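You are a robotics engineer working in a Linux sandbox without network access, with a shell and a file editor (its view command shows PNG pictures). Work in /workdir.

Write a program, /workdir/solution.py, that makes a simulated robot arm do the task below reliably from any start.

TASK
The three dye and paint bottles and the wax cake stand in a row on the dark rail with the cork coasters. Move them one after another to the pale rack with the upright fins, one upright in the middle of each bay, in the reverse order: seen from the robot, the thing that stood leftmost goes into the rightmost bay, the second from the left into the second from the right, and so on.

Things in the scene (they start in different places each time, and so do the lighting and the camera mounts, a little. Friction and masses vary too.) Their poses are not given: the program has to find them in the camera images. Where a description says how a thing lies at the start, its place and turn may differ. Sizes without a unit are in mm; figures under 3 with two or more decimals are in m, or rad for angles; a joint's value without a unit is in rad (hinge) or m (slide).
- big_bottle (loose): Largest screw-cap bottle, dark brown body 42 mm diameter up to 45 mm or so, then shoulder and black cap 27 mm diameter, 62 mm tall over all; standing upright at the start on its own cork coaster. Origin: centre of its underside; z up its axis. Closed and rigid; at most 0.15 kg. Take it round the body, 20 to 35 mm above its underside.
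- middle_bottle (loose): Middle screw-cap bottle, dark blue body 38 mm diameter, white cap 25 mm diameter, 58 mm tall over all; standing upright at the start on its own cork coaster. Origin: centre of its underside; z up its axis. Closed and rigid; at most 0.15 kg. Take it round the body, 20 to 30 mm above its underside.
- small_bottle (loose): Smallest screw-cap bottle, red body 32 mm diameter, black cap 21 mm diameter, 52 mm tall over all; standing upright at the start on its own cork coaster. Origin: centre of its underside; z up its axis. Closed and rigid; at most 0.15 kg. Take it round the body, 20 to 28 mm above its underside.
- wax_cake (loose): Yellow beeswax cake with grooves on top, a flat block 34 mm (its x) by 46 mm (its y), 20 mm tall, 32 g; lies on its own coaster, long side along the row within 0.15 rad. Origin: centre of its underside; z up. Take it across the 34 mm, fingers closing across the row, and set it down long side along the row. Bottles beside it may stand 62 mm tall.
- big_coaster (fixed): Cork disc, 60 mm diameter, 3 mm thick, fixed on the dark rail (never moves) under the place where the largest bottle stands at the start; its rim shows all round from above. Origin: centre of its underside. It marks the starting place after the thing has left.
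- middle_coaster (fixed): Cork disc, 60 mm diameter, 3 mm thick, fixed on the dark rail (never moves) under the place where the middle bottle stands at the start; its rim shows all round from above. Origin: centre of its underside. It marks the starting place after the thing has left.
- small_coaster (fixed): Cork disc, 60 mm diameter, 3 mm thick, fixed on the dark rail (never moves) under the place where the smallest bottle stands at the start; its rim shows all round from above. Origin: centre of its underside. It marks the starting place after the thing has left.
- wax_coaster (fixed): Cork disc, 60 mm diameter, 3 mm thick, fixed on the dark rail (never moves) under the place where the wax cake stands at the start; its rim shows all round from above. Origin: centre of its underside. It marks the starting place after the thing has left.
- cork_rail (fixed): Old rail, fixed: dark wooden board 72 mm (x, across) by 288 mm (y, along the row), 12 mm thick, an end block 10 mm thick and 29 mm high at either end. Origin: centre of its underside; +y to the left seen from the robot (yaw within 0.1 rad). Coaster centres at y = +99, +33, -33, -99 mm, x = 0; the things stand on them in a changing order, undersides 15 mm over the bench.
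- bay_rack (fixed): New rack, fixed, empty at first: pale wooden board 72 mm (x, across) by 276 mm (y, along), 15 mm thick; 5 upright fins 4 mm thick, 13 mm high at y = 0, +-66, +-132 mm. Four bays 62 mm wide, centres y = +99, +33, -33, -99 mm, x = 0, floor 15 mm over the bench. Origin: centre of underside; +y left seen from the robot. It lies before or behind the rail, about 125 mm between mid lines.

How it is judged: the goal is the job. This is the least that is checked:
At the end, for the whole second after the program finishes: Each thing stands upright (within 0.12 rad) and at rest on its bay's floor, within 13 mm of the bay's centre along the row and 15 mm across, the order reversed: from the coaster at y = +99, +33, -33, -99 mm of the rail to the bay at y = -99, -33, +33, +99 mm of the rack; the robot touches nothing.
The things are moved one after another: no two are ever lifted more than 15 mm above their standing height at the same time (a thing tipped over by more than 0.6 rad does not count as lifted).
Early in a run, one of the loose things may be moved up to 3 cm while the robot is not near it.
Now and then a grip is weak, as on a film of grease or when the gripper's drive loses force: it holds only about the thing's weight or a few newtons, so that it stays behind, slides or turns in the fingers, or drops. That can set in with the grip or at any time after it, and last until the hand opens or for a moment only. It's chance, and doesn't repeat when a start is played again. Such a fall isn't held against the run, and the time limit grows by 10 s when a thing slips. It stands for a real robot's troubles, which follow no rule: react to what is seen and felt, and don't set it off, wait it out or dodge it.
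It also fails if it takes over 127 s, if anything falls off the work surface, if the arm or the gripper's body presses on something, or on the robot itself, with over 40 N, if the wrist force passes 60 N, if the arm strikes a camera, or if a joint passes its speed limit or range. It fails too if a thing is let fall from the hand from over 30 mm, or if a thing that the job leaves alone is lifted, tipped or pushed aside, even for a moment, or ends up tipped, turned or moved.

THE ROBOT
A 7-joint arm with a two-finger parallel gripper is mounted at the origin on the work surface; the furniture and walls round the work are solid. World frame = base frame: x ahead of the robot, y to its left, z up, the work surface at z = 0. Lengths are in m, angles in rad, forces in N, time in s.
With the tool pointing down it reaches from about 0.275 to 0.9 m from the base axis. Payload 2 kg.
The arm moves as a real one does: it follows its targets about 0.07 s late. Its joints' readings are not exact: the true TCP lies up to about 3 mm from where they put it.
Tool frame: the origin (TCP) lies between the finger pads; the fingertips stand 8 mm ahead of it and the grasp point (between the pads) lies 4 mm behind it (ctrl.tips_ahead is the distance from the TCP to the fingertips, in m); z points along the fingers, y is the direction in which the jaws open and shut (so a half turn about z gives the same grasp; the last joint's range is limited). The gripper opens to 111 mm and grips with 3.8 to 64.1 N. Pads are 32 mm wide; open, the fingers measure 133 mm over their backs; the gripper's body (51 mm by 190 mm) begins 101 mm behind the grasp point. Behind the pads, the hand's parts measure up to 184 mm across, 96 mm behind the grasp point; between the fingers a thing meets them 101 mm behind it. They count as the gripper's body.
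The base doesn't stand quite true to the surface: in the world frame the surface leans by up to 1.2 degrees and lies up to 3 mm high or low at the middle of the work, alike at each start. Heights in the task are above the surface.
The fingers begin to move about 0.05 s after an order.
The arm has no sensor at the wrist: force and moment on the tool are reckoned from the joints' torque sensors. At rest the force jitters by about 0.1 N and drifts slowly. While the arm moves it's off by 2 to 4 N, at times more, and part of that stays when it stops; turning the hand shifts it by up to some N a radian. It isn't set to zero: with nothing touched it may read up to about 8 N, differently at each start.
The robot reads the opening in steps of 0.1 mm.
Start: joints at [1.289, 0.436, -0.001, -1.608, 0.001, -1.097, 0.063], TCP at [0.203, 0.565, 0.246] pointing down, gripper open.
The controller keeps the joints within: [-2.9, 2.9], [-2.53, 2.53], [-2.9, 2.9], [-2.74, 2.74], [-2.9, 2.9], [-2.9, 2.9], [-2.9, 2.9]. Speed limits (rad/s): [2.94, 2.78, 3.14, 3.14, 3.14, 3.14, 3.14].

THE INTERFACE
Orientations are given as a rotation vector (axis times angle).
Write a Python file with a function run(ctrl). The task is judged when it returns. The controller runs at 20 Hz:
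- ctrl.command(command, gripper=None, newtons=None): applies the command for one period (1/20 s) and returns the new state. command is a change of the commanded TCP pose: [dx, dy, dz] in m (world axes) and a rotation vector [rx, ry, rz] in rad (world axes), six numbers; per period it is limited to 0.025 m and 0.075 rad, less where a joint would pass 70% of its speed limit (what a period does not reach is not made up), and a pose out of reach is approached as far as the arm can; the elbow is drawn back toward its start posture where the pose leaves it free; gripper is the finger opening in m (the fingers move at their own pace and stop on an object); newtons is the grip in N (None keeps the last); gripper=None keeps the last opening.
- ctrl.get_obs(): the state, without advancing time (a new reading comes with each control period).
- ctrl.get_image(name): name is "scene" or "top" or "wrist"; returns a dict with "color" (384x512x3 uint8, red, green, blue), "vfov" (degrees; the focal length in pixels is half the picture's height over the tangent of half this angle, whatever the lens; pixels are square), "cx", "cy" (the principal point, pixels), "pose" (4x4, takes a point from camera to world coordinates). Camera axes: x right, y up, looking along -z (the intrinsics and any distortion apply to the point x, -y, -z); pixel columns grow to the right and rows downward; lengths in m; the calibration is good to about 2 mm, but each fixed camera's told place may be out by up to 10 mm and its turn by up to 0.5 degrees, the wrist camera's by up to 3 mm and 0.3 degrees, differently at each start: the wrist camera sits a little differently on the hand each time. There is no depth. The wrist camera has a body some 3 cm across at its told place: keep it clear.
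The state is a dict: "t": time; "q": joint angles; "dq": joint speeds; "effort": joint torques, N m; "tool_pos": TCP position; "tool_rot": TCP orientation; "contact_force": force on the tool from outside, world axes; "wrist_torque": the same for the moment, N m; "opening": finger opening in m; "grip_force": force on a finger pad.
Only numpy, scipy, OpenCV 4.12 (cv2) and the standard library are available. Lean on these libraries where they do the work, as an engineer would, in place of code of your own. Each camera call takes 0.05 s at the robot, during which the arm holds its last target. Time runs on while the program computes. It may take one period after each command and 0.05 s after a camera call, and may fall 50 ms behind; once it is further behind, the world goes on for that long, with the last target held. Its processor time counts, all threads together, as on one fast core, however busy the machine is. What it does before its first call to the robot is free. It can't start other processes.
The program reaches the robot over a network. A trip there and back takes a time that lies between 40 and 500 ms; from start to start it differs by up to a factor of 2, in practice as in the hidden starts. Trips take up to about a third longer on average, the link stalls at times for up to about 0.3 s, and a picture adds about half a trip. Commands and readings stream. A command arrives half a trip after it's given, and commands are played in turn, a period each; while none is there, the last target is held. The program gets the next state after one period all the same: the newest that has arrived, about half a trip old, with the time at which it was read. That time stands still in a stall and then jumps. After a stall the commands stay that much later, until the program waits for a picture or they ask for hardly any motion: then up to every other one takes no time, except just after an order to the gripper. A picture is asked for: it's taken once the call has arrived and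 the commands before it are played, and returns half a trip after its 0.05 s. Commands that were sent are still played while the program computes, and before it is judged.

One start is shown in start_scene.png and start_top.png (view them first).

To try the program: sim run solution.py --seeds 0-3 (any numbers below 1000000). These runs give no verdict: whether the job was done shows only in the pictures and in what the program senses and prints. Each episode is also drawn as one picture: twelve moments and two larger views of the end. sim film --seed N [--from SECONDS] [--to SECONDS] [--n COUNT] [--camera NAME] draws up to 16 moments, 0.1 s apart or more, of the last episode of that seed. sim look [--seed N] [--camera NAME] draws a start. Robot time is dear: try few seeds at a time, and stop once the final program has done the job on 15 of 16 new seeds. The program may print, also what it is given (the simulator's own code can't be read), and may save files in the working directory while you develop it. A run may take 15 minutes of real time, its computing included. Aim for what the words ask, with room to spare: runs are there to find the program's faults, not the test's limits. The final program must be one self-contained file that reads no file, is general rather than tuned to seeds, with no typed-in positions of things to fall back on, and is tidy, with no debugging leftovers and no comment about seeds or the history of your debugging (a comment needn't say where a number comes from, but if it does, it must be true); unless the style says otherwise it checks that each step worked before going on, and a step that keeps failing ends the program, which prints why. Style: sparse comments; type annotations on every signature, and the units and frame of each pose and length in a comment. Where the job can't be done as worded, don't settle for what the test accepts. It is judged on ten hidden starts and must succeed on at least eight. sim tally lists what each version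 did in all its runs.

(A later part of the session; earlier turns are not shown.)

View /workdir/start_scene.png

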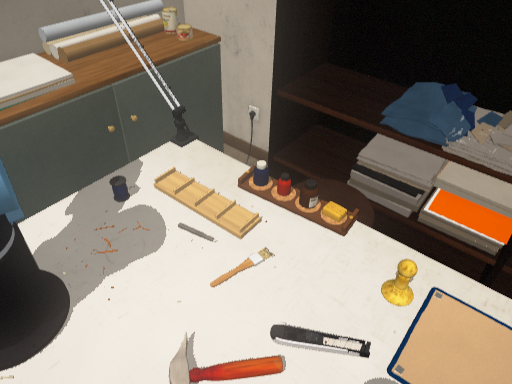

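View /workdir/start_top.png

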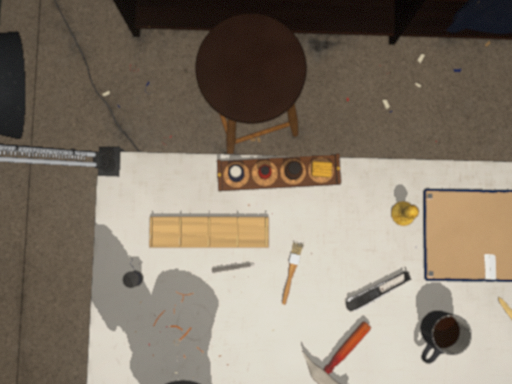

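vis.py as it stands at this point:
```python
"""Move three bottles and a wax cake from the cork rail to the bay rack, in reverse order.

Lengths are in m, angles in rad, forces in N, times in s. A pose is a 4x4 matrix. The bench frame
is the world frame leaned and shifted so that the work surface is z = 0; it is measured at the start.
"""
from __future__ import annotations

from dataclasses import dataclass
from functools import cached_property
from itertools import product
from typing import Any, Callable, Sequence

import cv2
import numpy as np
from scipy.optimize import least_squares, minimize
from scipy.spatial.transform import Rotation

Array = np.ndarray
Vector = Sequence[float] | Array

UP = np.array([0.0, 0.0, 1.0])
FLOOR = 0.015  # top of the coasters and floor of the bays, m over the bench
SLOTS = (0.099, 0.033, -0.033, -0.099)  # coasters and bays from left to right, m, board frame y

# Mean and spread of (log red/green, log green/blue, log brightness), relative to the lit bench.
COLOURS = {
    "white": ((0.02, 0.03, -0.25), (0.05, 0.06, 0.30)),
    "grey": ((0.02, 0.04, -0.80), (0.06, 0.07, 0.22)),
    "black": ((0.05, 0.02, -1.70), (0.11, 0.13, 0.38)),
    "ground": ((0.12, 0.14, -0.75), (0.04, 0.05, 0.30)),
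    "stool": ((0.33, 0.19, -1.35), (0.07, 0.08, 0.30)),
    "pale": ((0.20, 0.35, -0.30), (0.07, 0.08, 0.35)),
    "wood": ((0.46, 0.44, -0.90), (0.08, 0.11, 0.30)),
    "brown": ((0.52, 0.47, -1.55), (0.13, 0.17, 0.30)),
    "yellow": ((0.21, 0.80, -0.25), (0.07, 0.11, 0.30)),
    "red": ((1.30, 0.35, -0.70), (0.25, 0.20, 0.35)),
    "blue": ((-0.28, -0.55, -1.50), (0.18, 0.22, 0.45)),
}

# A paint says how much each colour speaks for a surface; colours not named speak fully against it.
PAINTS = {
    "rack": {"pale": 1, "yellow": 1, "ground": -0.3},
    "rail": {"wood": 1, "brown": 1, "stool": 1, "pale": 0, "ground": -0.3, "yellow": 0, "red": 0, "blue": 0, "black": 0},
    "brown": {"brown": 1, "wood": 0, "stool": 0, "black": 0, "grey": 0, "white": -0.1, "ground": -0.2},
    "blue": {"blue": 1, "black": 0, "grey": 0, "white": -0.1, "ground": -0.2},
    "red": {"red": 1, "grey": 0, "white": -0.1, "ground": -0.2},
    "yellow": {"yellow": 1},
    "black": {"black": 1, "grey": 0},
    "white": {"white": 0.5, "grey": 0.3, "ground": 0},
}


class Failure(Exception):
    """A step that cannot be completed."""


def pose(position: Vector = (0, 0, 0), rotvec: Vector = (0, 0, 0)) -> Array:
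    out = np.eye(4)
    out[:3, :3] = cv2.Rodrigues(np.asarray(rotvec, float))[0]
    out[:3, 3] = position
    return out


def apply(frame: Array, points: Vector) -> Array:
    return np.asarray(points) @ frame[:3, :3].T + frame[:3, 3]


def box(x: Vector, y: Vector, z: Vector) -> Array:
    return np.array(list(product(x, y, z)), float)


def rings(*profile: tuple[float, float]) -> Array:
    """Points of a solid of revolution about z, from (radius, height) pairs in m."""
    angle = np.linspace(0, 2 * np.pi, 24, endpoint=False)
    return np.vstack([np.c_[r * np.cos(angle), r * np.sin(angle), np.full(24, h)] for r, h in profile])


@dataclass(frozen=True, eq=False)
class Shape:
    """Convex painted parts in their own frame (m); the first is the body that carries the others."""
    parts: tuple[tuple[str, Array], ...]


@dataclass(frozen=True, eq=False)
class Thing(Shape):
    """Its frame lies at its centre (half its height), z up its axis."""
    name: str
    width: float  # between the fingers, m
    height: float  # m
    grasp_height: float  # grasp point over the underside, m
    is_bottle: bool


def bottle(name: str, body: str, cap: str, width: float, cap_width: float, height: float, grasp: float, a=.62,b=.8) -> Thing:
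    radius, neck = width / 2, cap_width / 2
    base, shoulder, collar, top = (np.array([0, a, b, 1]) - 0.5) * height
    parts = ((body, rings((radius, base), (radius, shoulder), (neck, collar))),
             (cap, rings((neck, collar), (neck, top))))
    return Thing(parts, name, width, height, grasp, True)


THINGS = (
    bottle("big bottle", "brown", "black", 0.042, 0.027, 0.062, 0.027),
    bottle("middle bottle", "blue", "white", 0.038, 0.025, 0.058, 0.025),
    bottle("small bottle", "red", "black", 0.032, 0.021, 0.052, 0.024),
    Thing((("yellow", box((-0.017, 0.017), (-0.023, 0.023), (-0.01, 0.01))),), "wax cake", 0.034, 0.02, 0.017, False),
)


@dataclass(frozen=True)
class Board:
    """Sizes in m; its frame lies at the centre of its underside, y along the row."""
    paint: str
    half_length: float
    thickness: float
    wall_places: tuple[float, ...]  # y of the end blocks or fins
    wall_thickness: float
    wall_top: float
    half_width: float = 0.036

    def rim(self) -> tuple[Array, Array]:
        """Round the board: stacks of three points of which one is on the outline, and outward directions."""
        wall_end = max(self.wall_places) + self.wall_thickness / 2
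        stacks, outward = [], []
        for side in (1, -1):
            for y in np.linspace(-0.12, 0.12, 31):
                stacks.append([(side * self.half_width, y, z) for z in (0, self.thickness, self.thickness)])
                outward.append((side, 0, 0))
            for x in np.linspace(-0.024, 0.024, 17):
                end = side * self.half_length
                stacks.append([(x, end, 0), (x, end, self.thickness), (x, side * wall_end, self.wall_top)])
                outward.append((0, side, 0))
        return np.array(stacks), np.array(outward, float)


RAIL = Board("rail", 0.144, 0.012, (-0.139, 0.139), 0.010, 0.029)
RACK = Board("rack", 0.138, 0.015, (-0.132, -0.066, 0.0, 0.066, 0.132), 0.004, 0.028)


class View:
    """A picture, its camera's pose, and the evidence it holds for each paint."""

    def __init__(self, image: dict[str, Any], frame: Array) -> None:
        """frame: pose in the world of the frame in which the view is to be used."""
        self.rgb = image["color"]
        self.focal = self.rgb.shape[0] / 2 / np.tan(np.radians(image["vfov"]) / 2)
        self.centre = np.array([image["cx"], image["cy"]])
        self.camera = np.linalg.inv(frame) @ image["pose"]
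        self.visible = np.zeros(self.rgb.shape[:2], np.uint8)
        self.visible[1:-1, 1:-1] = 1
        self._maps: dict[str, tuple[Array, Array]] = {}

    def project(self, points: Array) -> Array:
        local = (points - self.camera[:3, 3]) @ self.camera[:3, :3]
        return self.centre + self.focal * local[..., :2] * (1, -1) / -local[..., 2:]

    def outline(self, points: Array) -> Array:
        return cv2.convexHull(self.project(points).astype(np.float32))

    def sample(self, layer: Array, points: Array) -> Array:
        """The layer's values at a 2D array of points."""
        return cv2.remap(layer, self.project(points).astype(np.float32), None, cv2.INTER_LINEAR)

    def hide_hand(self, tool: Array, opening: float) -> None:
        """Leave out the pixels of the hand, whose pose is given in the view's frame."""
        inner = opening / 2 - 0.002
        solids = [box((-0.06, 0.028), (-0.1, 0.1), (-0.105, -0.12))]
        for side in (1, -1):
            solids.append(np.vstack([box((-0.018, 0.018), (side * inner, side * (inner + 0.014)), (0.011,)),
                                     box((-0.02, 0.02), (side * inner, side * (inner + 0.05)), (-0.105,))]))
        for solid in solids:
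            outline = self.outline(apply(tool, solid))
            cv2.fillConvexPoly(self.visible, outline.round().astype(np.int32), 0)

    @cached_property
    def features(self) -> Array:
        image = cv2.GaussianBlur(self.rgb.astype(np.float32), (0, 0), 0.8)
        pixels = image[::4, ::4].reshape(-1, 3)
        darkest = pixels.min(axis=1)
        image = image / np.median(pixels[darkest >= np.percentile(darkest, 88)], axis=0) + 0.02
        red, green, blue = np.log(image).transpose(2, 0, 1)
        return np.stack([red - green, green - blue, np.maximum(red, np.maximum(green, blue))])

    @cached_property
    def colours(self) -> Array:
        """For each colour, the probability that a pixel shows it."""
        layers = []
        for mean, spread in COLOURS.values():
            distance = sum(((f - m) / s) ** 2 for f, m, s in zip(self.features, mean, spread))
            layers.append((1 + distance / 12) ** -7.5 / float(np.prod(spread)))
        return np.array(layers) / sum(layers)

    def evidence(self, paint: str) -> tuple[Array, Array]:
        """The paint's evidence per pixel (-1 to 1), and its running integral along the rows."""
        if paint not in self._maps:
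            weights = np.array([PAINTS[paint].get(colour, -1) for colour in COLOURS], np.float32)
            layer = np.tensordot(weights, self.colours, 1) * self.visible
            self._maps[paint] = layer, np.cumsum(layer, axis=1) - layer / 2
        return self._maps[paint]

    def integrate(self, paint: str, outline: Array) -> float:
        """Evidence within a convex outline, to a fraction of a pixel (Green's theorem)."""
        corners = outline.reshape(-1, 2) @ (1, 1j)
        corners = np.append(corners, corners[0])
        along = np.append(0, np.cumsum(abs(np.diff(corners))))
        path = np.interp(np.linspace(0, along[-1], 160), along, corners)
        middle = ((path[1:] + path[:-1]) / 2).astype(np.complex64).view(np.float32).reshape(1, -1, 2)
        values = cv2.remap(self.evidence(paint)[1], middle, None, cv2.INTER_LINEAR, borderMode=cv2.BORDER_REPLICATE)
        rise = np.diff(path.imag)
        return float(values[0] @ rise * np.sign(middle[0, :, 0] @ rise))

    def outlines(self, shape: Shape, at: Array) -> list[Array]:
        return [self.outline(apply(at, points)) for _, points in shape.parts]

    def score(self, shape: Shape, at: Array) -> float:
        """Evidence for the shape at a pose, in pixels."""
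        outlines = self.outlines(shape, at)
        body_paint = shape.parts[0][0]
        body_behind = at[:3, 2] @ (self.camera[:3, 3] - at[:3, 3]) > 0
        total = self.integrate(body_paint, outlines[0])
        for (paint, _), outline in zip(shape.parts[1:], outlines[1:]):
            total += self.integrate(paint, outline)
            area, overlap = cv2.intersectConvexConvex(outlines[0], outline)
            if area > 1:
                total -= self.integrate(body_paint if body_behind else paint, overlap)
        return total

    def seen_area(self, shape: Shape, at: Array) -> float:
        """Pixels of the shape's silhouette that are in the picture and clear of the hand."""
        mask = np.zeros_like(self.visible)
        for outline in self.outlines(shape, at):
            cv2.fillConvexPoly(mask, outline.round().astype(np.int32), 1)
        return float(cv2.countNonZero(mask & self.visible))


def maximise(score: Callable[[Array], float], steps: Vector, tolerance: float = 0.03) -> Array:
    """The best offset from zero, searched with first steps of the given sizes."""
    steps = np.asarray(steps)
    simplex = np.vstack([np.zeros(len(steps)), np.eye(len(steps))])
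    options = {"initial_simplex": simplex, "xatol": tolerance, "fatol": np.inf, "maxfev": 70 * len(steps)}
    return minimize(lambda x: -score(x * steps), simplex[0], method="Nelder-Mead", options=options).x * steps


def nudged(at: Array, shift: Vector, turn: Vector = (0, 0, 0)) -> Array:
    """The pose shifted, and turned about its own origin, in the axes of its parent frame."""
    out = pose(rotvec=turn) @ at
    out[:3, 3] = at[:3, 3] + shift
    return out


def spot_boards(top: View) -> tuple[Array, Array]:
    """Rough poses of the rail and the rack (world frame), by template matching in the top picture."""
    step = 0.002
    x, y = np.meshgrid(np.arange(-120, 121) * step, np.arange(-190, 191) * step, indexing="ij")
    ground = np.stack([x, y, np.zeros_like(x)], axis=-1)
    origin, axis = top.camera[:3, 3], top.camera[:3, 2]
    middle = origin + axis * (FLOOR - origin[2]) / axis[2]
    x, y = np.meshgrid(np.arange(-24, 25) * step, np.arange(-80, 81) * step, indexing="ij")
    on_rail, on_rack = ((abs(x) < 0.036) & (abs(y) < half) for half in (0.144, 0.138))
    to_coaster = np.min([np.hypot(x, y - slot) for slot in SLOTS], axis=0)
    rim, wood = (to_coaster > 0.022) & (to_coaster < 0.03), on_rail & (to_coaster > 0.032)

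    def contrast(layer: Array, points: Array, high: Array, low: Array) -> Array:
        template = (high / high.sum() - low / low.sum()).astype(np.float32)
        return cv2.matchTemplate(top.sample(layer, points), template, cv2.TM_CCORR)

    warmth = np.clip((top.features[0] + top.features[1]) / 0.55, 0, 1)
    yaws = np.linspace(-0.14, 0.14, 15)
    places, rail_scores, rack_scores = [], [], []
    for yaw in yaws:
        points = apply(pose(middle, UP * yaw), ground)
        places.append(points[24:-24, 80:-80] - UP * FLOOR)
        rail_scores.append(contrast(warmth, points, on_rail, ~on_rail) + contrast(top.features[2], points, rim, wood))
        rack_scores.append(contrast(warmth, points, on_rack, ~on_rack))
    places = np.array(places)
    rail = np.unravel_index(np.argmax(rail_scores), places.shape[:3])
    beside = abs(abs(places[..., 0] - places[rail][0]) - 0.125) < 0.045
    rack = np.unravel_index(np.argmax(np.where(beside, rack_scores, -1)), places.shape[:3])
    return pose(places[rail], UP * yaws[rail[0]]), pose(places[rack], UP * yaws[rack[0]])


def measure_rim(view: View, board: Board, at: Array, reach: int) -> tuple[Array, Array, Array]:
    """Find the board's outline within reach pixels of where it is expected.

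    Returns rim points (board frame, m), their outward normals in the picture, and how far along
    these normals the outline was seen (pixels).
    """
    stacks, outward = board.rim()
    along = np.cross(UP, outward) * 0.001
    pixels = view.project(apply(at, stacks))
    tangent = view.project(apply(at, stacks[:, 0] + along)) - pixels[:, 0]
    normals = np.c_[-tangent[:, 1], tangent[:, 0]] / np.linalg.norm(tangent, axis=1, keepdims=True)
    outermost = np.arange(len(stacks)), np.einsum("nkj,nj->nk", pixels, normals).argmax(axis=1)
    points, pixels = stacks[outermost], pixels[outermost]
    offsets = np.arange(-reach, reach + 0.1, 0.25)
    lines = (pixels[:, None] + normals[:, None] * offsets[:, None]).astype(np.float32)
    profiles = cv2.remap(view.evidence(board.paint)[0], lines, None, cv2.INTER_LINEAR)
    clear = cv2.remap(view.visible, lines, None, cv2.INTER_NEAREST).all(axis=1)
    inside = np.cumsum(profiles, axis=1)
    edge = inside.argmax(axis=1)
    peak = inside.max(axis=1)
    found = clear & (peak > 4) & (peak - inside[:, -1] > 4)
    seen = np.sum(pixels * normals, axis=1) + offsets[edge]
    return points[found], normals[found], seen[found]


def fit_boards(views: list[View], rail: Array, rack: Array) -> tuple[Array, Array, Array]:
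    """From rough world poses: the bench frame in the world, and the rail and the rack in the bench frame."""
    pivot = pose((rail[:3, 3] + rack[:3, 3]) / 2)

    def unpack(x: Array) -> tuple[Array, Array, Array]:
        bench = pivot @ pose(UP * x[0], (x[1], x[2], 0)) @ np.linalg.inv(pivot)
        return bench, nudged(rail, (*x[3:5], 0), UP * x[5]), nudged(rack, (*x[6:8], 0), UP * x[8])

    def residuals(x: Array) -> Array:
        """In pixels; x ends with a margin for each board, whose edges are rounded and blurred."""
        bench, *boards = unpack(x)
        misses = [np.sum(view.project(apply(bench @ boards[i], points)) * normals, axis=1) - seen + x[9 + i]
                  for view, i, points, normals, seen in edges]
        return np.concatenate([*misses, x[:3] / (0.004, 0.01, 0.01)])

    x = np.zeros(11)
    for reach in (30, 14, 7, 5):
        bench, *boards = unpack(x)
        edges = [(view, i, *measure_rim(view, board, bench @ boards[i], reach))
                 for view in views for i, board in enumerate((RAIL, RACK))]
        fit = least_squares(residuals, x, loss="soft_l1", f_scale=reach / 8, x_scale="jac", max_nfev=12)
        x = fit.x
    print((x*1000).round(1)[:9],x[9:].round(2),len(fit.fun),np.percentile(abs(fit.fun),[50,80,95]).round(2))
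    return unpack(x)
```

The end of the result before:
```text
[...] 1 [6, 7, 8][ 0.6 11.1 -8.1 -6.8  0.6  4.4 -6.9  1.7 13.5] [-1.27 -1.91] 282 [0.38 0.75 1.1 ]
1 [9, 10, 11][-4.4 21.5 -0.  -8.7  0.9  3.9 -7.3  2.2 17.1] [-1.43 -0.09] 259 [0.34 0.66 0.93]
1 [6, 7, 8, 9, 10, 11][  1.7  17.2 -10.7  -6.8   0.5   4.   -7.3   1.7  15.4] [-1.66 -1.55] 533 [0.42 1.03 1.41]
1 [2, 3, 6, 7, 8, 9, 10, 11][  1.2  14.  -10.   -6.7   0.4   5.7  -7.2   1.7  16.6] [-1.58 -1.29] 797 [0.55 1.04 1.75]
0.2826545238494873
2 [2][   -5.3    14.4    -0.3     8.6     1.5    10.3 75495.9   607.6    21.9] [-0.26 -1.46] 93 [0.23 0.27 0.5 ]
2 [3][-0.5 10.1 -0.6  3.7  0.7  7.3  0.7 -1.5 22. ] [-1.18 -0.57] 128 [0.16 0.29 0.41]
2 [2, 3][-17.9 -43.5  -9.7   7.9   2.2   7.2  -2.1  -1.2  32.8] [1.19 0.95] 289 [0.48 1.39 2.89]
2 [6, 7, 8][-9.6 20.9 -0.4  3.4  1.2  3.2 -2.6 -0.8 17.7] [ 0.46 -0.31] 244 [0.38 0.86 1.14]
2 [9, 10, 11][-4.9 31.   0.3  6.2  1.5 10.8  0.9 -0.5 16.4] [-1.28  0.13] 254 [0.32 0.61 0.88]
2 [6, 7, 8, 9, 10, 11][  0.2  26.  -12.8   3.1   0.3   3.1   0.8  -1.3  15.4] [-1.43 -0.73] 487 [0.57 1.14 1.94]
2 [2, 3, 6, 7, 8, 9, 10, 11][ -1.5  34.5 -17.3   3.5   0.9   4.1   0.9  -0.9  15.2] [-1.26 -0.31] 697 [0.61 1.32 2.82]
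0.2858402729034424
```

```bash
cd /workdir; python3 - <<'E'
s=open('vis.py').read()
s=s.replace(", a=.62,b=.8","").replace("[0, a, b, 1]","[0, 0.6, 0.86, 1]")
s=s.replace('''        return np.concatenate([*misses, x[:3] / (0.004, 0.01, 0.01)])

    x = np.zeros(11)''','''        return np.concatenate([*misses, (x - expected) / leeway])

    expected = np.r_[np.zeros(9), -1.2, -1.2]
    leeway = np.array([0.002, 0.004, 0.004, 0.02, 0.02, 0.03, 0.02, 0.02, 0.03, 0.05, 0.05])
    x = expected''')
s=s.replace('''    return unpack(x)
''','''    for i, board in enumerate((RAIL, RACK)):
        if sum(len(seen) for _, which, _, _, seen in edges if which == i) < 50:
            raise Failure(f"the wrist camera does not find the {board.paint}")
    return unpack(x)
''')
s=s.replace('"black": ((0.05, 0.02, -1.70), (0.11, 0.13, 0.38))','"black": ((0.06, 0.04, -1.60), (0.09, 0.11, 0.38))')
s=s.replace('box((-0.06, 0.028), (-0.1, 0.1)','box((-0.06, 0.026), (-0.1, 0.1)').replace("inner + 0.05","inner + 0.04")
s=s.replace("from scipy.optimize","from scipy.ndimage import convolve1d\nfrom scipy.optimize")
open('vis.py','w').write(s)
E
cat > act.py <<'E'


def tilt(at: Array) -> float:
    return float(np.arccos(np.clip(at[2, 2], -1, 1)))


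def heading(at: Array) -> float:
    return float(np.arctan2(at[1, 0], at[0, 0]))


def total_score(thing: Thing, views: list[View], at: Array) -> float:
    return sum(view.score(thing, at) for view in views)


def likeness(thing: Thing, views: list[View], at: Array) -> float:
    """Mean evidence over the silhouette, from -1 to 1."""
    return total_score(thing, views, at) / max(sum(view.seen_area(thing, at) for view in views), 400)


def fit_level(thing: Thing, views: list[View], guess: Array) -> Array:
    """Refine a pose by sliding and turning it at its height."""
    def moved(x: Array) -> Array:
        return nudged(guess, (x[0], x[1], 0), UP * x[2:].sum())

    steps = (0.004, 0.004) if thing.is_bottle and tilt(guess) < 0.01 else (0.004, 0.004, 0.15)
    return moved(maximise(lambda x: total_score(thing, views, moved(x)), steps))


def fit_free(thing: Thing, views: list[View], guess: Array) -> Array:
    """Refine a pose in every direction, which takes views from several places."""
    def moved(x: Array) -> Array:
        return nudged(guess, x[:3]) @ pose(rotvec=(x[3], x[4], x[5:].sum()))

    steps = (0.004,) * 3 + (0.2,) * (2 if thing.is_bottle else 3)
    return moved(maximise(lambda x: total_score(thing, views, moved(x)), steps))


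def fit_held(thing: Thing, view: View, tool: Array, grip: Array) -> tuple[Array, float, float]:
    """A held thing's pose in the tool frame, and how far it slid (m) and turned (rad) from the pose grip."""
    def moved(x: Array) -> Array:
        return pose(tool[2, :3] * -x[0]) @ pose(rotvec=(0, x[1], 0)) @ grip

    def score(x: Array) -> float:
        return view.score(thing, tool @ moved(x))

    start = max((np.array(x) for x in product(np.arange(0, 0.04, 0.005), (0, -0.3, 0.3, -0.6, 0.6))), key=score)
    x = start + maximise(lambda x: score(start + x), (0.003, 0.1))
    return moved(x), float(x[0]), float(x[1])


def hand_pose(hand: Array) -> Array:
    """Pose from TCP position (m) and yaw, pitch, roll (rad); with all three zero the tool points down."""
    out = pose(hand[:3])
    out[:3, :3] = Rotation.from_euler("ZYX", hand[3:]).as_matrix() * (1, -1, -1)
    return out


def hand_vector(tool: Array) -> Array:
    """Inverse of hand_pose."""
    return np.r_[tool[:3, 3], Rotation.from_matrix(tool[:3, :3] * (1, -1, -1)).as_euler("ZYX")]


def raised(hand: Array, by: float) -> Array:
    return hand + np.r_[0, 0, by, 0, 0, 0]


def at_height(hand: Array, height: float) -> Array:
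    return raised(hand, height - hand[2])


def hand_points(opening: float) -> Array:
    """Points on the fingers, the gripper's body, the wrist and its camera (tool frame, m)."""
    inner = opening / 2
    fingers = [box(np.linspace(-0.016, 0.016, 5), (inner, inner + thick, -inner, -inner - thick), (z,))
               for z, thick in zip(np.linspace(0.008, -0.1, 8), np.linspace(0.011, 0.037, 8))]
    body = box((-0.026, 0.026), np.linspace(-0.095, 0.095, 9), (-0.105, -0.135))
    wrist = box((-0.06, 0, 0.06), (-0.06, 0, 0.06), (-0.2, -0.28, -0.36))
    camera = box((0.055, 0.095), (-0.01, 0.03), (-0.17, -0.21))
    return np.vstack([*fingers, body, wrist, camera])


class Arm:
    """Smooth, force-watched motion. Hand vectors (see hand_pose) and views are in the bench frame."""

    def __init__(self, ctrl: Any) -> None:
        self.ctrl = ctrl
        self.state = ctrl.get_obs()
        self.bench = np.eye(4)  # pose of the bench frame in the world
        self.target = self.measured()  # commanded TCP pose, world frame
        self.mount = np.linalg.inv(self.target) @ ctrl.get_image("wrist")["pose"]  # camera in the tool frame

    @property
    def hand(self) -> Array:
        return hand_vector(np.linalg.inv(self.bench) @ self.target)

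    def measured(self) -> Array:
        return pose(self.state["tool_pos"], self.state["tool_rot"])

    def offset(self, goal: Array, start: Array) -> Array:
        """Shift and rotation vector from one world pose to another."""
        return np.r_[goal[:3, 3] - start[:3, 3], Rotation.from_matrix(goal[:3, :3] @ start[:3, :3].T).as_rotvec()]

    def step(self, hand: Array) -> None:
        goal = self.bench @ hand_pose(hand)
        self.state = self.ctrl.command(self.offset(goal, self.target))
        self.target = goal

    def hold(self, seconds: float) -> None:
        for _ in range(round(seconds / PERIOD)):
            self.state = self.ctrl.command(np.zeros(6))

    def order_fingers(self, opening: float, newtons: float | None = None) -> None:
        self.state = self.ctrl.command(np.zeros(6), gripper=opening, newtons=newtons)

    def wait_until(self, done: Callable[[], bool], seconds: float) -> bool:
        for _ in range(round(seconds / PERIOD)):
            if done():
                return True
            self.hold(PERIOD)
        return done()

    def move(self, *waypoints: Array, speed: float = FREE_SPEED, stop: Callable[[], bool] = lambda: False) -> bool:
        """Go through the waypoints with rounded corners. False if stop() cut the motion short."""
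        corners = np.array([self.hand, *waypoints])
        legs = np.diff(corners, axis=0)
        durations = np.maximum(np.linalg.norm(legs[:, :3], axis=1) / speed, np.linalg.norm(legs[:, 3:], axis=1) / TURN_SPEED)
        times = np.append(0, np.cumsum(durations + 1e-6))
        window = np.hanning(11)
        ticks = np.arange(-3, np.ceil(times[-1] / PERIOD) + 5) * PERIOD
        path = np.column_stack([np.interp(ticks, times, column) for column in corners.T])
        path = convolve1d(path, window / window.sum(), axis=0, mode="nearest")
        forces = []
        for i, hand in enumerate(path):
            self.step(hand)
            forces.append(self.state["contact_force"])
            if np.linalg.norm(forces[-1] - forces[max(i - 12, 0)]) > BUMP_FORCE:
                for back in path[max(i - 10, 0):i][::-1]:
                    self.step(back)
                raise Bump("the hand ran into something")
            if stop():
                return False
        return True

    def settle(self) -> None:
        """Wait until the arm is at its target; make up for motion that the controller left out."""
        def arrived() -> bool:
            miss = self.offset(self.target, self.measured())
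            return bool(np.linalg.norm(miss[:3]) < 0.0015 and np.linalg.norm(miss[3:]) < 0.015)

        for _ in range(3):
            if self.wait_until(arrived, 1.6):
                return
            goal, self.target = self.hand, self.measured()
            self.move(goal, speed=NEAR_SPEED)
        raise Bump("the arm does not reach its target")

    def look(self) -> tuple[View, Array]:
        """A wrist picture and the tool's pose when it was taken."""
        view = View(self.ctrl.get_image("wrist"), self.bench)
        self.state = self.ctrl.get_obs()
        tool = view.camera @ np.linalg.inv(self.mount)
        view.hide_hand(tool, self.state["opening"])
        return view, tool

    def look_from(self, *waypoints: Array) -> View:
        self.move(*waypoints)
        self.settle()
        return self.look()[0]

    def open(self, opening: float) -> None:
        self.order_fingers(opening)
        if not self.wait_until(lambda: self.state["opening"] > opening - 0.004, 2.5):
            raise Bump("the fingers do not open")

    def close(self) -> float:
        """Close the fingers; returns the opening at which they stop."""
        start = self.state["opening"]
        self.order_fingers(0.0, GRIP_FORCE)
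        self.wait_until(lambda: self.state["opening"] < start - 0.002, 1.5)
        readings: list[tuple[float, float]] = []

        def stopped() -> bool:
            now, opening = self.state["t"], self.state["opening"]
            readings.append((now, opening))
            return any(now - then > 0.14 and abs(opening - earlier) < 0.0003 for then, earlier in readings)

        self.wait_until(stopped, 2.5)
        return self.state["opening"]

    def touch_down(self, expected: float) -> bool:
        """Lower the TCP to about the expected height, until the load is felt to rest. False if it never is."""
        self.order_fingers(0.0, SETTING_FORCE)
        hand = self.hand
        forces: list[float] = []
        speed = 0.0
        while hand[2] > expected - 0.005:
            speed = min(speed + 0.012, np.clip((hand[2] - expected - 0.001) * 4, CREEP_SPEED, 0.05))
            hand = raised(hand, -speed * PERIOD)
            self.step(hand)
            forces.append(self.state["contact_force"][2])
            if forces[-1] - np.median(forces[-16:]) > TOUCH_FORCE:
                return True
        base = np.median(forces[-16:] or [self.state["contact_force"][2]])
        return self.wait_until(lambda: self.state["contact_force"][2] - base > TOUCH_FORCE, 0.4)


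class Job:
    """The task. All poses and hand vectors are in the bench frame."""

    def __init__(self, ctrl: Any) -> None:
        self.rail, self.rack = spot_boards(View(ctrl.get_image("top"), np.eye(4)))
        self.arm = Arm(ctrl)
        self.where: dict[Thing, Array] = {}
        self.bays: dict[Thing, Array] = {}  # where each thing's centre is to end

    # What is where

    def over(self, point: Array, height: float) -> Array:
        """A hand vector that shows the point clear of the fingers, which are set across the row."""
        return np.r_[point[0], point[1] + 0.03, height, heading(self.rack) - np.pi / 2, 0, 0]

    def survey(self) -> None:
        ends = [board[1, 3] + side * 0.11 for board in (self.rail, self.rack) for side in (1, -1)]
        middle = (self.rail[0, 3] + self.rack[0, 3]) / 2
        views = [self.arm.look_from(self.over(np.array([middle, y]), SURVEY_HEIGHT))
                 for y in np.linspace(min(ends), max(ends), 3)]
        self.arm.bench, self.rail, self.rack = fit_boards(views, self.rail, self.rack)
        for view in views:
            view.camera = np.linalg.inv(self.arm.bench) @ view.camera
        for thing in THINGS:
            self.where[thing] = self.find_standing(thing, views, self.rail, (0.04, 0.135))
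            if likeness(thing, views, self.where[thing]) < LIKELY:
                raise Failure(f"the {thing.name} is not seen on the rail")
        row = sorted(THINGS, key=lambda thing: -apply(np.linalg.inv(self.rail), self.where[thing][:3, 3])[1])
        for thing, slot in zip(row, SLOTS):
            self.bays[thing] = self.rack @ pose((0, -slot, FLOOR + thing.height / 2))

    def ground_height(self, points: Array) -> Array:
        """Height of the flat surface under each point."""
        on_board = np.zeros(points.shape[:-1], bool)
        for board, at in ((RAIL, self.rail), (RACK, self.rack)):
            local = apply(np.linalg.inv(at), points)
            on_board |= (abs(local[..., 0]) < board.half_width) & (abs(local[..., 1]) < board.half_length)
        return on_board * FLOOR

    def scan(self, thing: Thing, views: list[View], area: Array, reach: Vector, turns: list[Array]) -> list[Array]:
        """For each orientation, the resting pose within reach (x, y) of the pose area that fits the colours best."""
        x, y = np.meshgrid(*(np.arange(-r, r, 0.003) for r in reach), indexing="ij")
        grid = apply(area, np.stack([x, y, np.zeros_like(x)], axis=-1))
        grid[..., 2] = self.ground_height(grid)
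        layers = []
        for view, (paint, points) in product(views, thing.parts):
            size = round(1.6 * points[:, 0].max() * view.focal / (view.camera[2, 3] - 0.03)) | 1
            layers.append((view, cv2.blur(view.evidence(paint)[0], (size, size)) * size**2, points.mean(axis=0)))
        found = []
        for turn in turns:
            centres = grid - UP * apply(turn, thing.parts[0][1])[:, 2].min()
            scores = sum(view.sample(layer, centres + apply(turn, middle)) for view, layer, middle in layers)
            found.append(nudged(turn, centres[np.unravel_index(scores.argmax(), scores.shape)]))
        return found

    def find_standing(self, thing: Thing, views: list[View], area: Array, reach: Vector) -> Array:
        return fit_level(thing, views, self.scan(thing, views, area, reach, [pose(rotvec=UP * heading(area))])[0])

    def find_anyhow(self, thing: Thing, views: list[View], area: Array, reach: Vector) -> Array:
        """The pose of a thing that may stand, lean or lie."""
        if thing.is_bottle:
            turns = [np.eye(4)] + [pose(rotvec=UP * yaw) @ pose(rotvec=(0, lean, 0))
                                   for lean in (0.6, np.pi / 2) for yaw in np.arange(8) * np.pi / 4]
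        else:
            turns = [pose(rotvec=UP * (heading(self.rack) + yaw)) @ pose(rotvec=lean)
                     for lean in ((0, 0, 0), (0, np.pi / 2, 0)) for yaw in (0, -np.pi / 4, np.pi / 4, np.pi / 2)]

        def score(at: Array) -> float:
            return total_score(thing, views, at)

        guesses = sorted(self.scan(thing, views, area, reach, turns), key=score)[-3:]
        best = max((fit_free(thing, views, fit_level(thing, views, guess)) for guess in guesses), key=score)
        best = fit_free(thing, views, best)
        if not thing.is_bottle and best[2, 2] < 0:
            best = best @ pose(rotvec=(np.pi, 0, 0))
        if tilt(best) < UPRIGHT:
            level = pose(best[:3, 3], UP * heading(best))
            level[2, 3] = self.ground_height(best[:3, 3]) + thing.height / 2
            best = fit_level(thing, views, level)
        return best

    def look_at(self, thing: Thing) -> bool:
        """Measure a thing from above where it should stand; False if it does not stand there."""
        known = self.where[thing]
        hover = self.over(known[:3, 3], HOVER_HEIGHT)
        views = [self.arm.look_from(*self.way_up(), hover)]
        seen = self.find_standing(thing, views, pose(known[:3, 3], UP * heading(known)), (0.04, 0.04))
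        steps = (0.003, 0.003, 0.15, 0.15)
        lean = maximise(lambda x: total_score(thing, views, nudged(seen, (*x[:2], 0), (*x[2:], 0))), steps)[2:]
        print('look',thing.name,(seen[:3,3]-known[:3,3])*1000,lean,likeness(thing, views, seen),self.arm.state['t'])
        if likeness(thing, views, seen) < LIKELY or np.linalg.norm(lean) > UPRIGHT:
            return False
        self.where[thing] = seen
        return True

    def search(self, thing: Thing) -> None:
        """Find a thing that is not standing as expected: first near its last known place, then all over."""
        middle = nudged(self.rack, (self.rail[:3, 3] - self.rack[:3, 3]) / 2)
        for wide in (False, True):
            if wide:
                views = [self.arm.look_from(self.over(apply(middle, (0, y, 0)), SURVEY_HEIGHT + 0.08)) for y in (-0.15, 0.15)]
                self.where[thing] = self.find_anyhow(thing, views, middle, (0.25, 0.35))
            centre = self.where[thing][:3, 3]
            views = [self.arm.look_from(*self.way_up(), self.over(centre + shift, HOVER_HEIGHT + 0.04))
                     for shift in ((0.04, 0.02, 0), (-0.04, 0.02, 0), (0, -0.06, 0))]
            seen = self.find_anyhow(thing, views, pose(centre), (0.09, 0.09))
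            print('search',thing.name,seen[:3,3],seen[:3,2],likeness(thing, views, seen),self.arm.state['t'])
            if likeness(thing, views, seen) > LIKELY:
                self.where[thing] = seen
                return
        raise Failure(f"the {thing.name} is lost from view")

    def in_bay(self, thing: Thing) -> bool:
        miss = np.linalg.inv(self.bays[thing]) @ self.where[thing]
        askew = 0 if thing.is_bottle else abs(miss[1, 0])
        return bool(abs(miss[0, 3]) < 0.009 and abs(miss[1, 3]) < 0.007 and tilt(miss) < 0.01 and askew < 0.2)

    # Planning

    def clearance(self, points: Array, moving: Thing) -> float:
        """Least distance from the points to the bench, the boards, the lamp and the other things."""
        def depth(excess: Array) -> float:
            return float(np.min(np.linalg.norm(np.maximum(excess, 0), axis=1) + np.minimum(excess.max(axis=1), 0)))

        gaps = [points[:, 2].min(), depth(LAMP_CORNER - points)]
        for board, at in ((RAIL, self.rail), (RACK, self.rack)):
            x, y, z = apply(np.linalg.inv(at), points).T
            to_wall = abs(y[:, None] - board.wall_places).min(axis=1) - board.wall_thickness / 2
            gaps.append(depth(np.c_[abs(x) - board.half_width, abs(y) - board.half_length, z - board.thickness]))
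            gaps.append(depth(np.c_[abs(x) - board.half_width, to_wall, z - board.wall_top]))
        for thing, at in self.where.items():
            if thing is not moving:
                local = abs(apply(np.linalg.inv(at), points))
                if thing.is_bottle:
                    gaps.append(depth(np.c_[np.hypot(*local.T[:2]) - thing.width / 2, local[:, 2] - thing.height / 2]))
                else:
                    gaps.append(depth(local - thing.parts[0][1].max(axis=0)))
        return min(gaps)

    def reach_cost(self, thing: Thing, tool: Array, opening: float) -> float:
        """How awkward it is to bring the open hand down to a pose; infinite if it cannot be done."""
        hand = hand_vector(tool)
        if not YAW_RANGE[0] < hand[3] < YAW_RANGE[1] or tool[2, 2] > -np.cos(MAX_LEAN):
            return np.inf
        points = apply(tool, hand_points(opening))
        gap = self.clearance(np.vstack([points + UP * rise for rise in (0, 0.015, 0.03, 0.05)]), thing)
        if gap < 0.001:
            return np.inf
        outward = max(tool[:2, 2] @ hand[:2] / np.linalg.norm(hand[:2]), 0)  # straightens the wrist
        askew = abs(hand[3] - heading(self.rack) + np.pi / 2)
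        return max(0.007 - gap, 0) * 500 + 0.4 * askew + 2 * (1 + tool[2, 2]) + 3 * outward**2

    def grasps(self, thing: Thing) -> list[tuple[Array, float]]:
        """Tool poses that would grasp the thing, each with a cost for how far it is from the usual grasp."""
        at = self.where[thing]
        flip = pose(rotvec=(np.pi, 0, 0))
        centre = thing.grasp_height - thing.height / 2
        if thing.is_bottle and tilt(at) < UPRIGHT:
            yaws = heading(self.rail) - heading(at) + np.arange(16) * np.pi / 8
        elif thing.is_bottle:
            yaws = np.arctan2(at[2, 1], at[2, 0]) + np.array([0, np.pi])
        else:
            yaws = np.array([-0.5, 0.5, 0, 1]) * np.pi
        pitches = (0,) if tilt(at) < UPRIGHT else np.linspace(-1, 1, 11)
        return [(at @ pose(UP * centre, UP * yaw) @ pose(rotvec=(0, pitch, 0)) @ pose(UP * (back - PAD_SETBACK)) @ flip,
                 back * 150 + (0 if thing.is_bottle else 2 * abs(np.cos(yaw))))
                for yaw, pitch, back in product(yaws, pitches, (0, 0.004, 0.008))]

    def span(self, thing: Thing, grip: Array) -> float:
        """The thing's width between the fingers, from its pose in the tool frame."""
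        return float(np.ptp(apply(grip, thing.parts[0][1])[:, 1]))

    def best_release(self, thing: Thing, grip: Array) -> tuple[float, Array]:
        """Cost and tool pose for standing a thing in its bay, from its pose in the tool frame."""
        if thing.is_bottle:
            yaws = np.arange(8) * np.pi / 4 - np.arctan2(-grip[1, 0], grip[1, 1])
        else:
            yaws = np.array([0, np.pi])
        tools = [self.bays[thing] @ pose(rotvec=UP * yaw) @ np.linalg.inv(grip) for yaw in yaws]
        opening = self.span(thing, grip) + RELEASE_GAP
        return min(((self.reach_cost(thing, tool, opening), tool) for tool in tools), key=lambda option: option[0])

    def plan_grasp(self, thing: Thing) -> tuple[Array, float]:
        """The tool pose and the opening with which to take the thing."""
        options = []
        for (tool, cost), gap in product(self.grasps(thing), (APPROACH_GAP, RELEASE_GAP)):
            opening = self.span(thing, np.linalg.inv(tool) @ self.where[thing]) + gap
            options.append((cost + (APPROACH_GAP - gap) * 60 + self.reach_cost(thing, tool, opening), tool, opening))
        best = (np.inf, np.eye(4), 0.0)
        for cost, tool, opening in sorted(options, key=lambda option: option[0]):
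            if cost >= best[0]:
                break
            cost += self.best_release(thing, np.linalg.inv(tool) @ self.where[thing])[0]
            if cost < best[0]:
                best = cost, tool, opening
        if best[0] == np.inf:
            raise Failure(f"no room for the hand to take the {thing.name} to its bay")
        return best[1:]

    def plan_carry(self, thing: Thing, grip: Array, start: Array, end: Array) -> list[Array]:
        """Waypoints from start to end: low, where a slip does least harm, if there is a free lane."""
        load = np.vstack([hand_points(self.span(thing, grip)), *(apply(grip, points) for _, points in thing.parts)])
        if np.abs(end - start)[3:].max() < 0.5:
            along = np.r_[self.rack[:3, 1], 0, 0, 0]
            along = along * (along @ (end - start))
            across = end - start - along
            for lane in ((1, 0), (0, 1), (0.7, 0.3), (0.3, 0.7)):
                routes = [start, start + across * lane[0], end - across * lane[1], end]
                path = np.vstack([np.linspace(a, b, 9) for a, b in zip(routes, routes[1:])])
                if self.clearance(np.vstack([apply(hand_pose(hand), load) for hand in path]), thing) > 0.009:
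                    return routes[1:]
        return [at_height(start, CARRY_OVER_HEIGHT), at_height(end, CARRY_OVER_HEIGHT), end]

    # Acting

    def way_up(self) -> list[Array]:
        hand = self.arm.hand
        return [at_height(hand, HOVER_HEIGHT + 0.01)] if hand[2] < HOVER_HEIGHT - 0.005 else []

    def let_go(self, opening: float) -> None:
        self.arm.open(opening)
        self.arm.move(at_height(self.arm.hand, max(HOVER_HEIGHT, self.arm.hand[2])), speed=NEAR_SPEED)
        self.arm.order_fingers(FULL_OPENING)

    def transfer(self, thing: Thing) -> None:
        """One try at taking a thing to its bay. Leaves the hand empty and self.where at the best guess."""
        arm = self.arm
        tool, opening = self.plan_grasp(thing)
        grasp = hand_vector(tool)
        arm.order_fingers(opening)
        arm.move(at_height(grasp, HOVER_HEIGHT), speed=NEAR_SPEED * 2)
        arm.move(grasp, speed=NEAR_SPEED)
        arm.settle()
        width = arm.close()
        view, tool = arm.look()
        grip = np.linalg.inv(tool) @ fit_level(thing, [view], self.where[thing])
        print('grip',grasp,width,arm.state['grip_force'],grip[:3,3],likeness(thing,[view],tool@grip),arm.state['t'])
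        if abs(width - self.span(thing, grip)) > 0.005:
            print(f"the fingers did not close on the {thing.name}")
            return self.let_go(opening)

        def slipping() -> bool:
            return abs(arm.state["opening"] - width) > 0.003

        rise = CARRY_HEIGHT - apply(tool @ grip, thing.parts[0][1])[:, 2].min()
        arm.move(raised(grasp, max(rise, 0.015)), speed=NEAR_SPEED, stop=slipping)
        arm.hold(0.1)
        view, tool = arm.look()
        _, slid, turned = fit_held(thing, view, tool, grip)
        print('lift',slid,turned,arm.state['opening'],arm.state['grip_force'],arm.state['t'])
        if slipping() or slid > 0.004 or abs(turned) > 0.2:
            print(f"the {thing.name} slipped as it was lifted")
            if arm.state["opening"] > EMPTY:
                arm.touch_down(min(grasp[2] + slid, arm.hand[2]))
            return self.let_go(opening)

        square = self.squared(thing, grip)
        release = hand_vector(self.best_release(thing, square)[1])
        route = self.plan_carry(thing, square, arm.hand, raised(release, CARRY_HEIGHT - FLOOR))
        print('route',len(route),route[0],route[-1])
        arm.move(*route, speed=CARRY_SPEED, stop=lambda: arm.state["opening"] < EMPTY)
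        arm.hold(0.1)
        view, tool = arm.look()
        if arm.state["opening"] < EMPTY:
            print(f"the {thing.name} dropped on the way")
            self.where[thing] = tool @ grip
            return self.let_go(opening)
        _, slid, turned = fit_held(thing, view, tool, grip)
        print('over',slid,turned,arm.state['opening'],arm.state['grip_force'],arm.state['t'])
        felt = arm.touch_down(release[2] + max(slid, 0))
        print('down',felt,arm.hand[2]-release[2],arm.measured()[2,3]-arm.target[2,3],arm.state['t'])
        self.where[thing] = self.bays[thing]
        self.let_go(width + RELEASE_GAP)

    def squared(self, thing: Thing, grip: Array) -> Array:
        """A thing's pose in the tool frame, as the flat pads centre and align it."""
        normal = grip[:3, :3].T @ (0, 1, 0)
        flat = normal * (1, 1, 0) if thing.is_bottle else np.round(normal)
        out = grip.copy()
        out[:3, :3] = grip[:3, :3] @ Rotation.align_vectors([normal], [flat / np.linalg.norm(flat)])[0].as_matrix()
        out[1, 3] = 0
        return out

    def deliver(self, thing: Thing) -> None:
        for attempt in range(ATTEMPTS + 1):
            if not self.look_at(thing):
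                self.search(thing)
            if self.in_bay(thing):
                return
            if attempt < ATTEMPTS:
                self.transfer(thing)
        raise Failure(f"the {thing.name} is not in its bay after {ATTEMPTS} tries")

    def do(self) -> None:
        self.survey()
        for thing in self.bays:
            self.deliver(thing)


def run(ctrl: Any) -> None:
    try:
        Job(ctrl).do()
    except Failure as reason:
        print(f"stopped: {reason}")
    else:
        print("done: each thing was seen standing in its bay")
E
python3 - <<'E'
s=open('/workdir/vis.py').read()
s=s.replace('''
# Mean and spread''','''LAMP_CORNER = np.array([0.53, 0.16, 0.0])  # the hand keeps out of the space beyond this point, m, bench frame

PERIOD = 0.05
FREE_SPEED, CARRY_SPEED, NEAR_SPEED, CREEP_SPEED = 0.35, 0.16, 0.09, 0.008  # m/s
TURN_SPEED = 1.1  # rad/s
YAW_RANGE = (-2.7, 1.9)  # of the hand, within the last joint's range
MAX_LEAN = 1.02  # of the hand from the vertical
SURVEY_HEIGHT, HOVER_HEIGHT, CARRY_OVER_HEIGHT = 0.19, 0.105, 0.13  # of the TCP, m over the bench
CARRY_HEIGHT = 0.043  # of the load's underside, m over the bench
PAD_SETBACK = 0.004  # from the TCP back to the grasp point, m
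FULL_OPENING, EMPTY = 0.11, 0.012  # finger openings, m
APPROACH_GAP, RELEASE_GAP = 0.03, 0.016  # opening beyond the thing's width, m
GRIP_FORCE, SETTING_FORCE, TOUCH_FORCE, BUMP_FORCE = 25.0, 10.0, 3.0, 18.0  # N
LIKELY = 0.15  # least mean evidence over a silhouette that counts as seeing the thing
UPRIGHT = 0.2  # a seen tilt under this is taken as standing flat
ATTEMPTS = 5

# Mean and spread''',1)
s=s.replace('''def pose(position''','''class Bump(Failure):
    """A motion that was blocked."""


def pose(position''',1)
open('/workdir/vis.py','w').write(s)
E
cat > harness.py <<'E'


import pickle as _pk
class _Tap:
    def __init__(s,c): s.c=c;s.log=[];s.ims=[];s.tips_ahead=c.tips_ahead
    def command(s,cmd,gripper=None,newtons=None):
        o=s.c.command(cmd,gripper=gripper,newtons=newtons);s.log.append((np.array(cmd),gripper,newtons,o));return o
    def get_obs(s): return s.c.get_obs()
    def get_image(s,n):
        im=s.c.get_image(n);s.ims.append((n,im,s.c.get_obs()));return im
_run=run
def run(ctrl):
    np.set_printoptions(precision=4,suppress=True,linewidth=200)
    t=_Tap(ctrl)
    try: _run(t)
    finally:
        import zlib
        k=zlib.crc32(t.ims[0][1]['pose'].tobytes())%100000
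        print('dump',k)
        _pk.dump((t.log,t.ims),open(f'd/r{k}.pkl','wb'))
E
cat vis.py act.py > solution.py; cat solution.py harness.py > dev.py; time sim run dev.py --seeds 0
```

```text
seed 0: ran (98.75 s, 1.08 s of it while the program computed)
  peaks (forces smoothed over 0.04 s; joint_speed as a share of its limit): {'wrist_N': 21.78, 'joint_speed': 0.3}
  printed:
    [  0.4  10.9 -25.3  -1.8   2.7   8.9  -3.6   4.7  10.3] [-1.16 -1.17] 319 [0.65 1.18 1.71]
    look big bottle [0.3603 0.8527 0.    ] [0.0509 0.0094] 0.7168811049066566 9.7417
    grip [ 0.4556 -0.1219  0.038  -1.6619  0.      0.    ] 0.04087 24.976853593834676 [-0.0001  0.0015 -0.0079] 0.6447109865742731 12.8417
    lift -0.0020084619149565697 -0.030277280509471895 0.04087 24.993657680461183 14.1167
    route 3 [ 0.565  -0.1164  0.0661 -1.5205  0.0001 -0.    ] [ 0.5708 -0.2313  0.0661 -1.5205  0.0001 -0.    ]
    over -0.0020093994140625003 -0.0333251953125 0.04087 24.993730299174786 16.5
    down True -0.005154506239999954 0.0022210567113886415 18.4083
    look big bottle [-0.8663 -0.7226  0.    ] [0.0323 0.0115] 0.6209578600500844 21.2667
    look small bottle [0.6201 0.0222 0.    ] [0.0277 0.0171] 0.7446556947522087 22.7083
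    grip [ 0.449  -0.1879  0.035  -1.6619  0.      0.    ] 0.030987999999999998 24.77066294886754 [-0.0002  0.0015 -0.0059] 0.8043932286872787 26.0667
    lift -0.0018287658691406251 -0.038067626953125 0.030987999999999998 24.751573590003773 27.4833
    route 3 [ 0.5683 -0.1819  0.0631 -1.5205  0.      0.    ] [ 0.5675 -0.1654  0.0631 -1.5205  0.      0.    ]
    over -0.0017062454223632812 -0.03657379150390625 0.030987999999999998 24.751348173485894 29.425
    down True -0.0051545062399999675 0.002919928658535041 31.375
    look small bottle [-0.8388 -0.5234  0.    ] [0.0307 0.0123] 0.7042785957239789 34.4917
    look middle bottle [0.181  0.5592 0.    ] [0.0255 0.011 ] 0.5588161965932705 36.175
    grip [ 0.443  -0.2539  0.036  -1.6619  0.      0.    ] 0.03721 24.85443590740033 [-0.0002  0.0015 -0.008 ] 0.4996540397548909 39.3583
    lift -0.0011154259443283082 -0.02714231014251709 0.03721 24.85476192981878 40.6333
    route 3 [ 0.443  -0.2539  0.064  -1.6619  0.      0.    ] [ 0.5642 -0.0995  0.064  -1.5205  0.      0.    ]
    over -0.0011550264358520508 -0.02599582672119141 0.03721 24.854755180422217 43.3583
    down True -0.004754506239999956 0.0033744321215641443 45.1667
    look middle bottle [-0.7774 -0.6705  0.    ] [0.0257 0.0128] 0.5596206206178603 48.2167
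    look wax cake [-0.3153  0.771   0.    ] [ 0.079  -0.0072] 0.8622079222147381 50.1833
    grip [ 0.4362 -0.3199  0.032  -1.6244  0.      0.    ] 0.033916 24.959728717803955 [-0.001   0.0023  0.007 ] 0.8957509497678283 53.45
    lift 0.01160693359375 -0.6284912109374999 0.033916 24.953987896442413 54.725
    the wax cake slipped as it was lifted
    look wax cake [-3.4435  0.2213  0.    ] [0.0807 0.0315] 0.851956617690974 59.55
    grip [ 0.4327 -0.3197  0.032  -1.6319  0.      0.    ] 0.033916 24.95866298675537 [-0.0012  0.0027  0.007 ] 0.8971890545018403 62.7083
    lift 0.01032025146484375 -0.575531005859375 0.033916 24.94638204574585 63.9833
    the wax cake slipped as it was lifted
    look wax cake [-1.5483  0.3199  0.    ] [0.0884 0.0458] 0.8731317879613889 69.2083
    grip [ 0.4312 -0.3194  0.032  -1.6369  0.      0.    ] 0.033916 24.915899634361267 [-0.0011  0.0025  0.007 ] 0.9009132182103141 72.3083
    lift 0.012939166247844696 -0.6568267285823822 0.033916 24.913098514080048 73.5833
    the wax cake slipped as it was lifted
    look wax cake [-2.1724  1.4614  0.    ] [0.0885 0.0434] 0.8647094418761719 78.5
    grip [ 0.429  -0.3179  0.032  -1.6245  0.      0.    ] 0.033916 24.95283991098404 [-0.0008  0.0025  0.007 ] 0.892928736215585 81.775
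    lift 0.010672409057617188 -0.5842864990234374 0.033916 24.949690997600555 83.0333
    the wax cake slipped as it was lifted
    look wax cake [-3.5181  0.0748  0.    ] [0.0656 0.0526] 0.877474115370829 87.9917
    grip [ 0.4255 -0.3179  0.032  -1.6182  0.      0.    ] 0.033916 24.96175467967987 [-0.0011  0.0023  0.007 ] 0.9047277548768422 91.0417
    lift 0.011541667938232423 -0.6279155731201171 0.033916 24.961775243282318 92.4083
    the wax cake slipped as it was lifted
    look wax cake [-4.0147  0.2863  0.    ] [0.0833 0.0217] 0.8598507506189476 97.25
    stopped: the wax cake is not in its bay after 5 tries
    dump 86356
seed 0 drawn, picture: /workdir/pics/film_5_0.png
1 run

real	1m29.536s
user	0m0.019s
sys	0m0.008s
```

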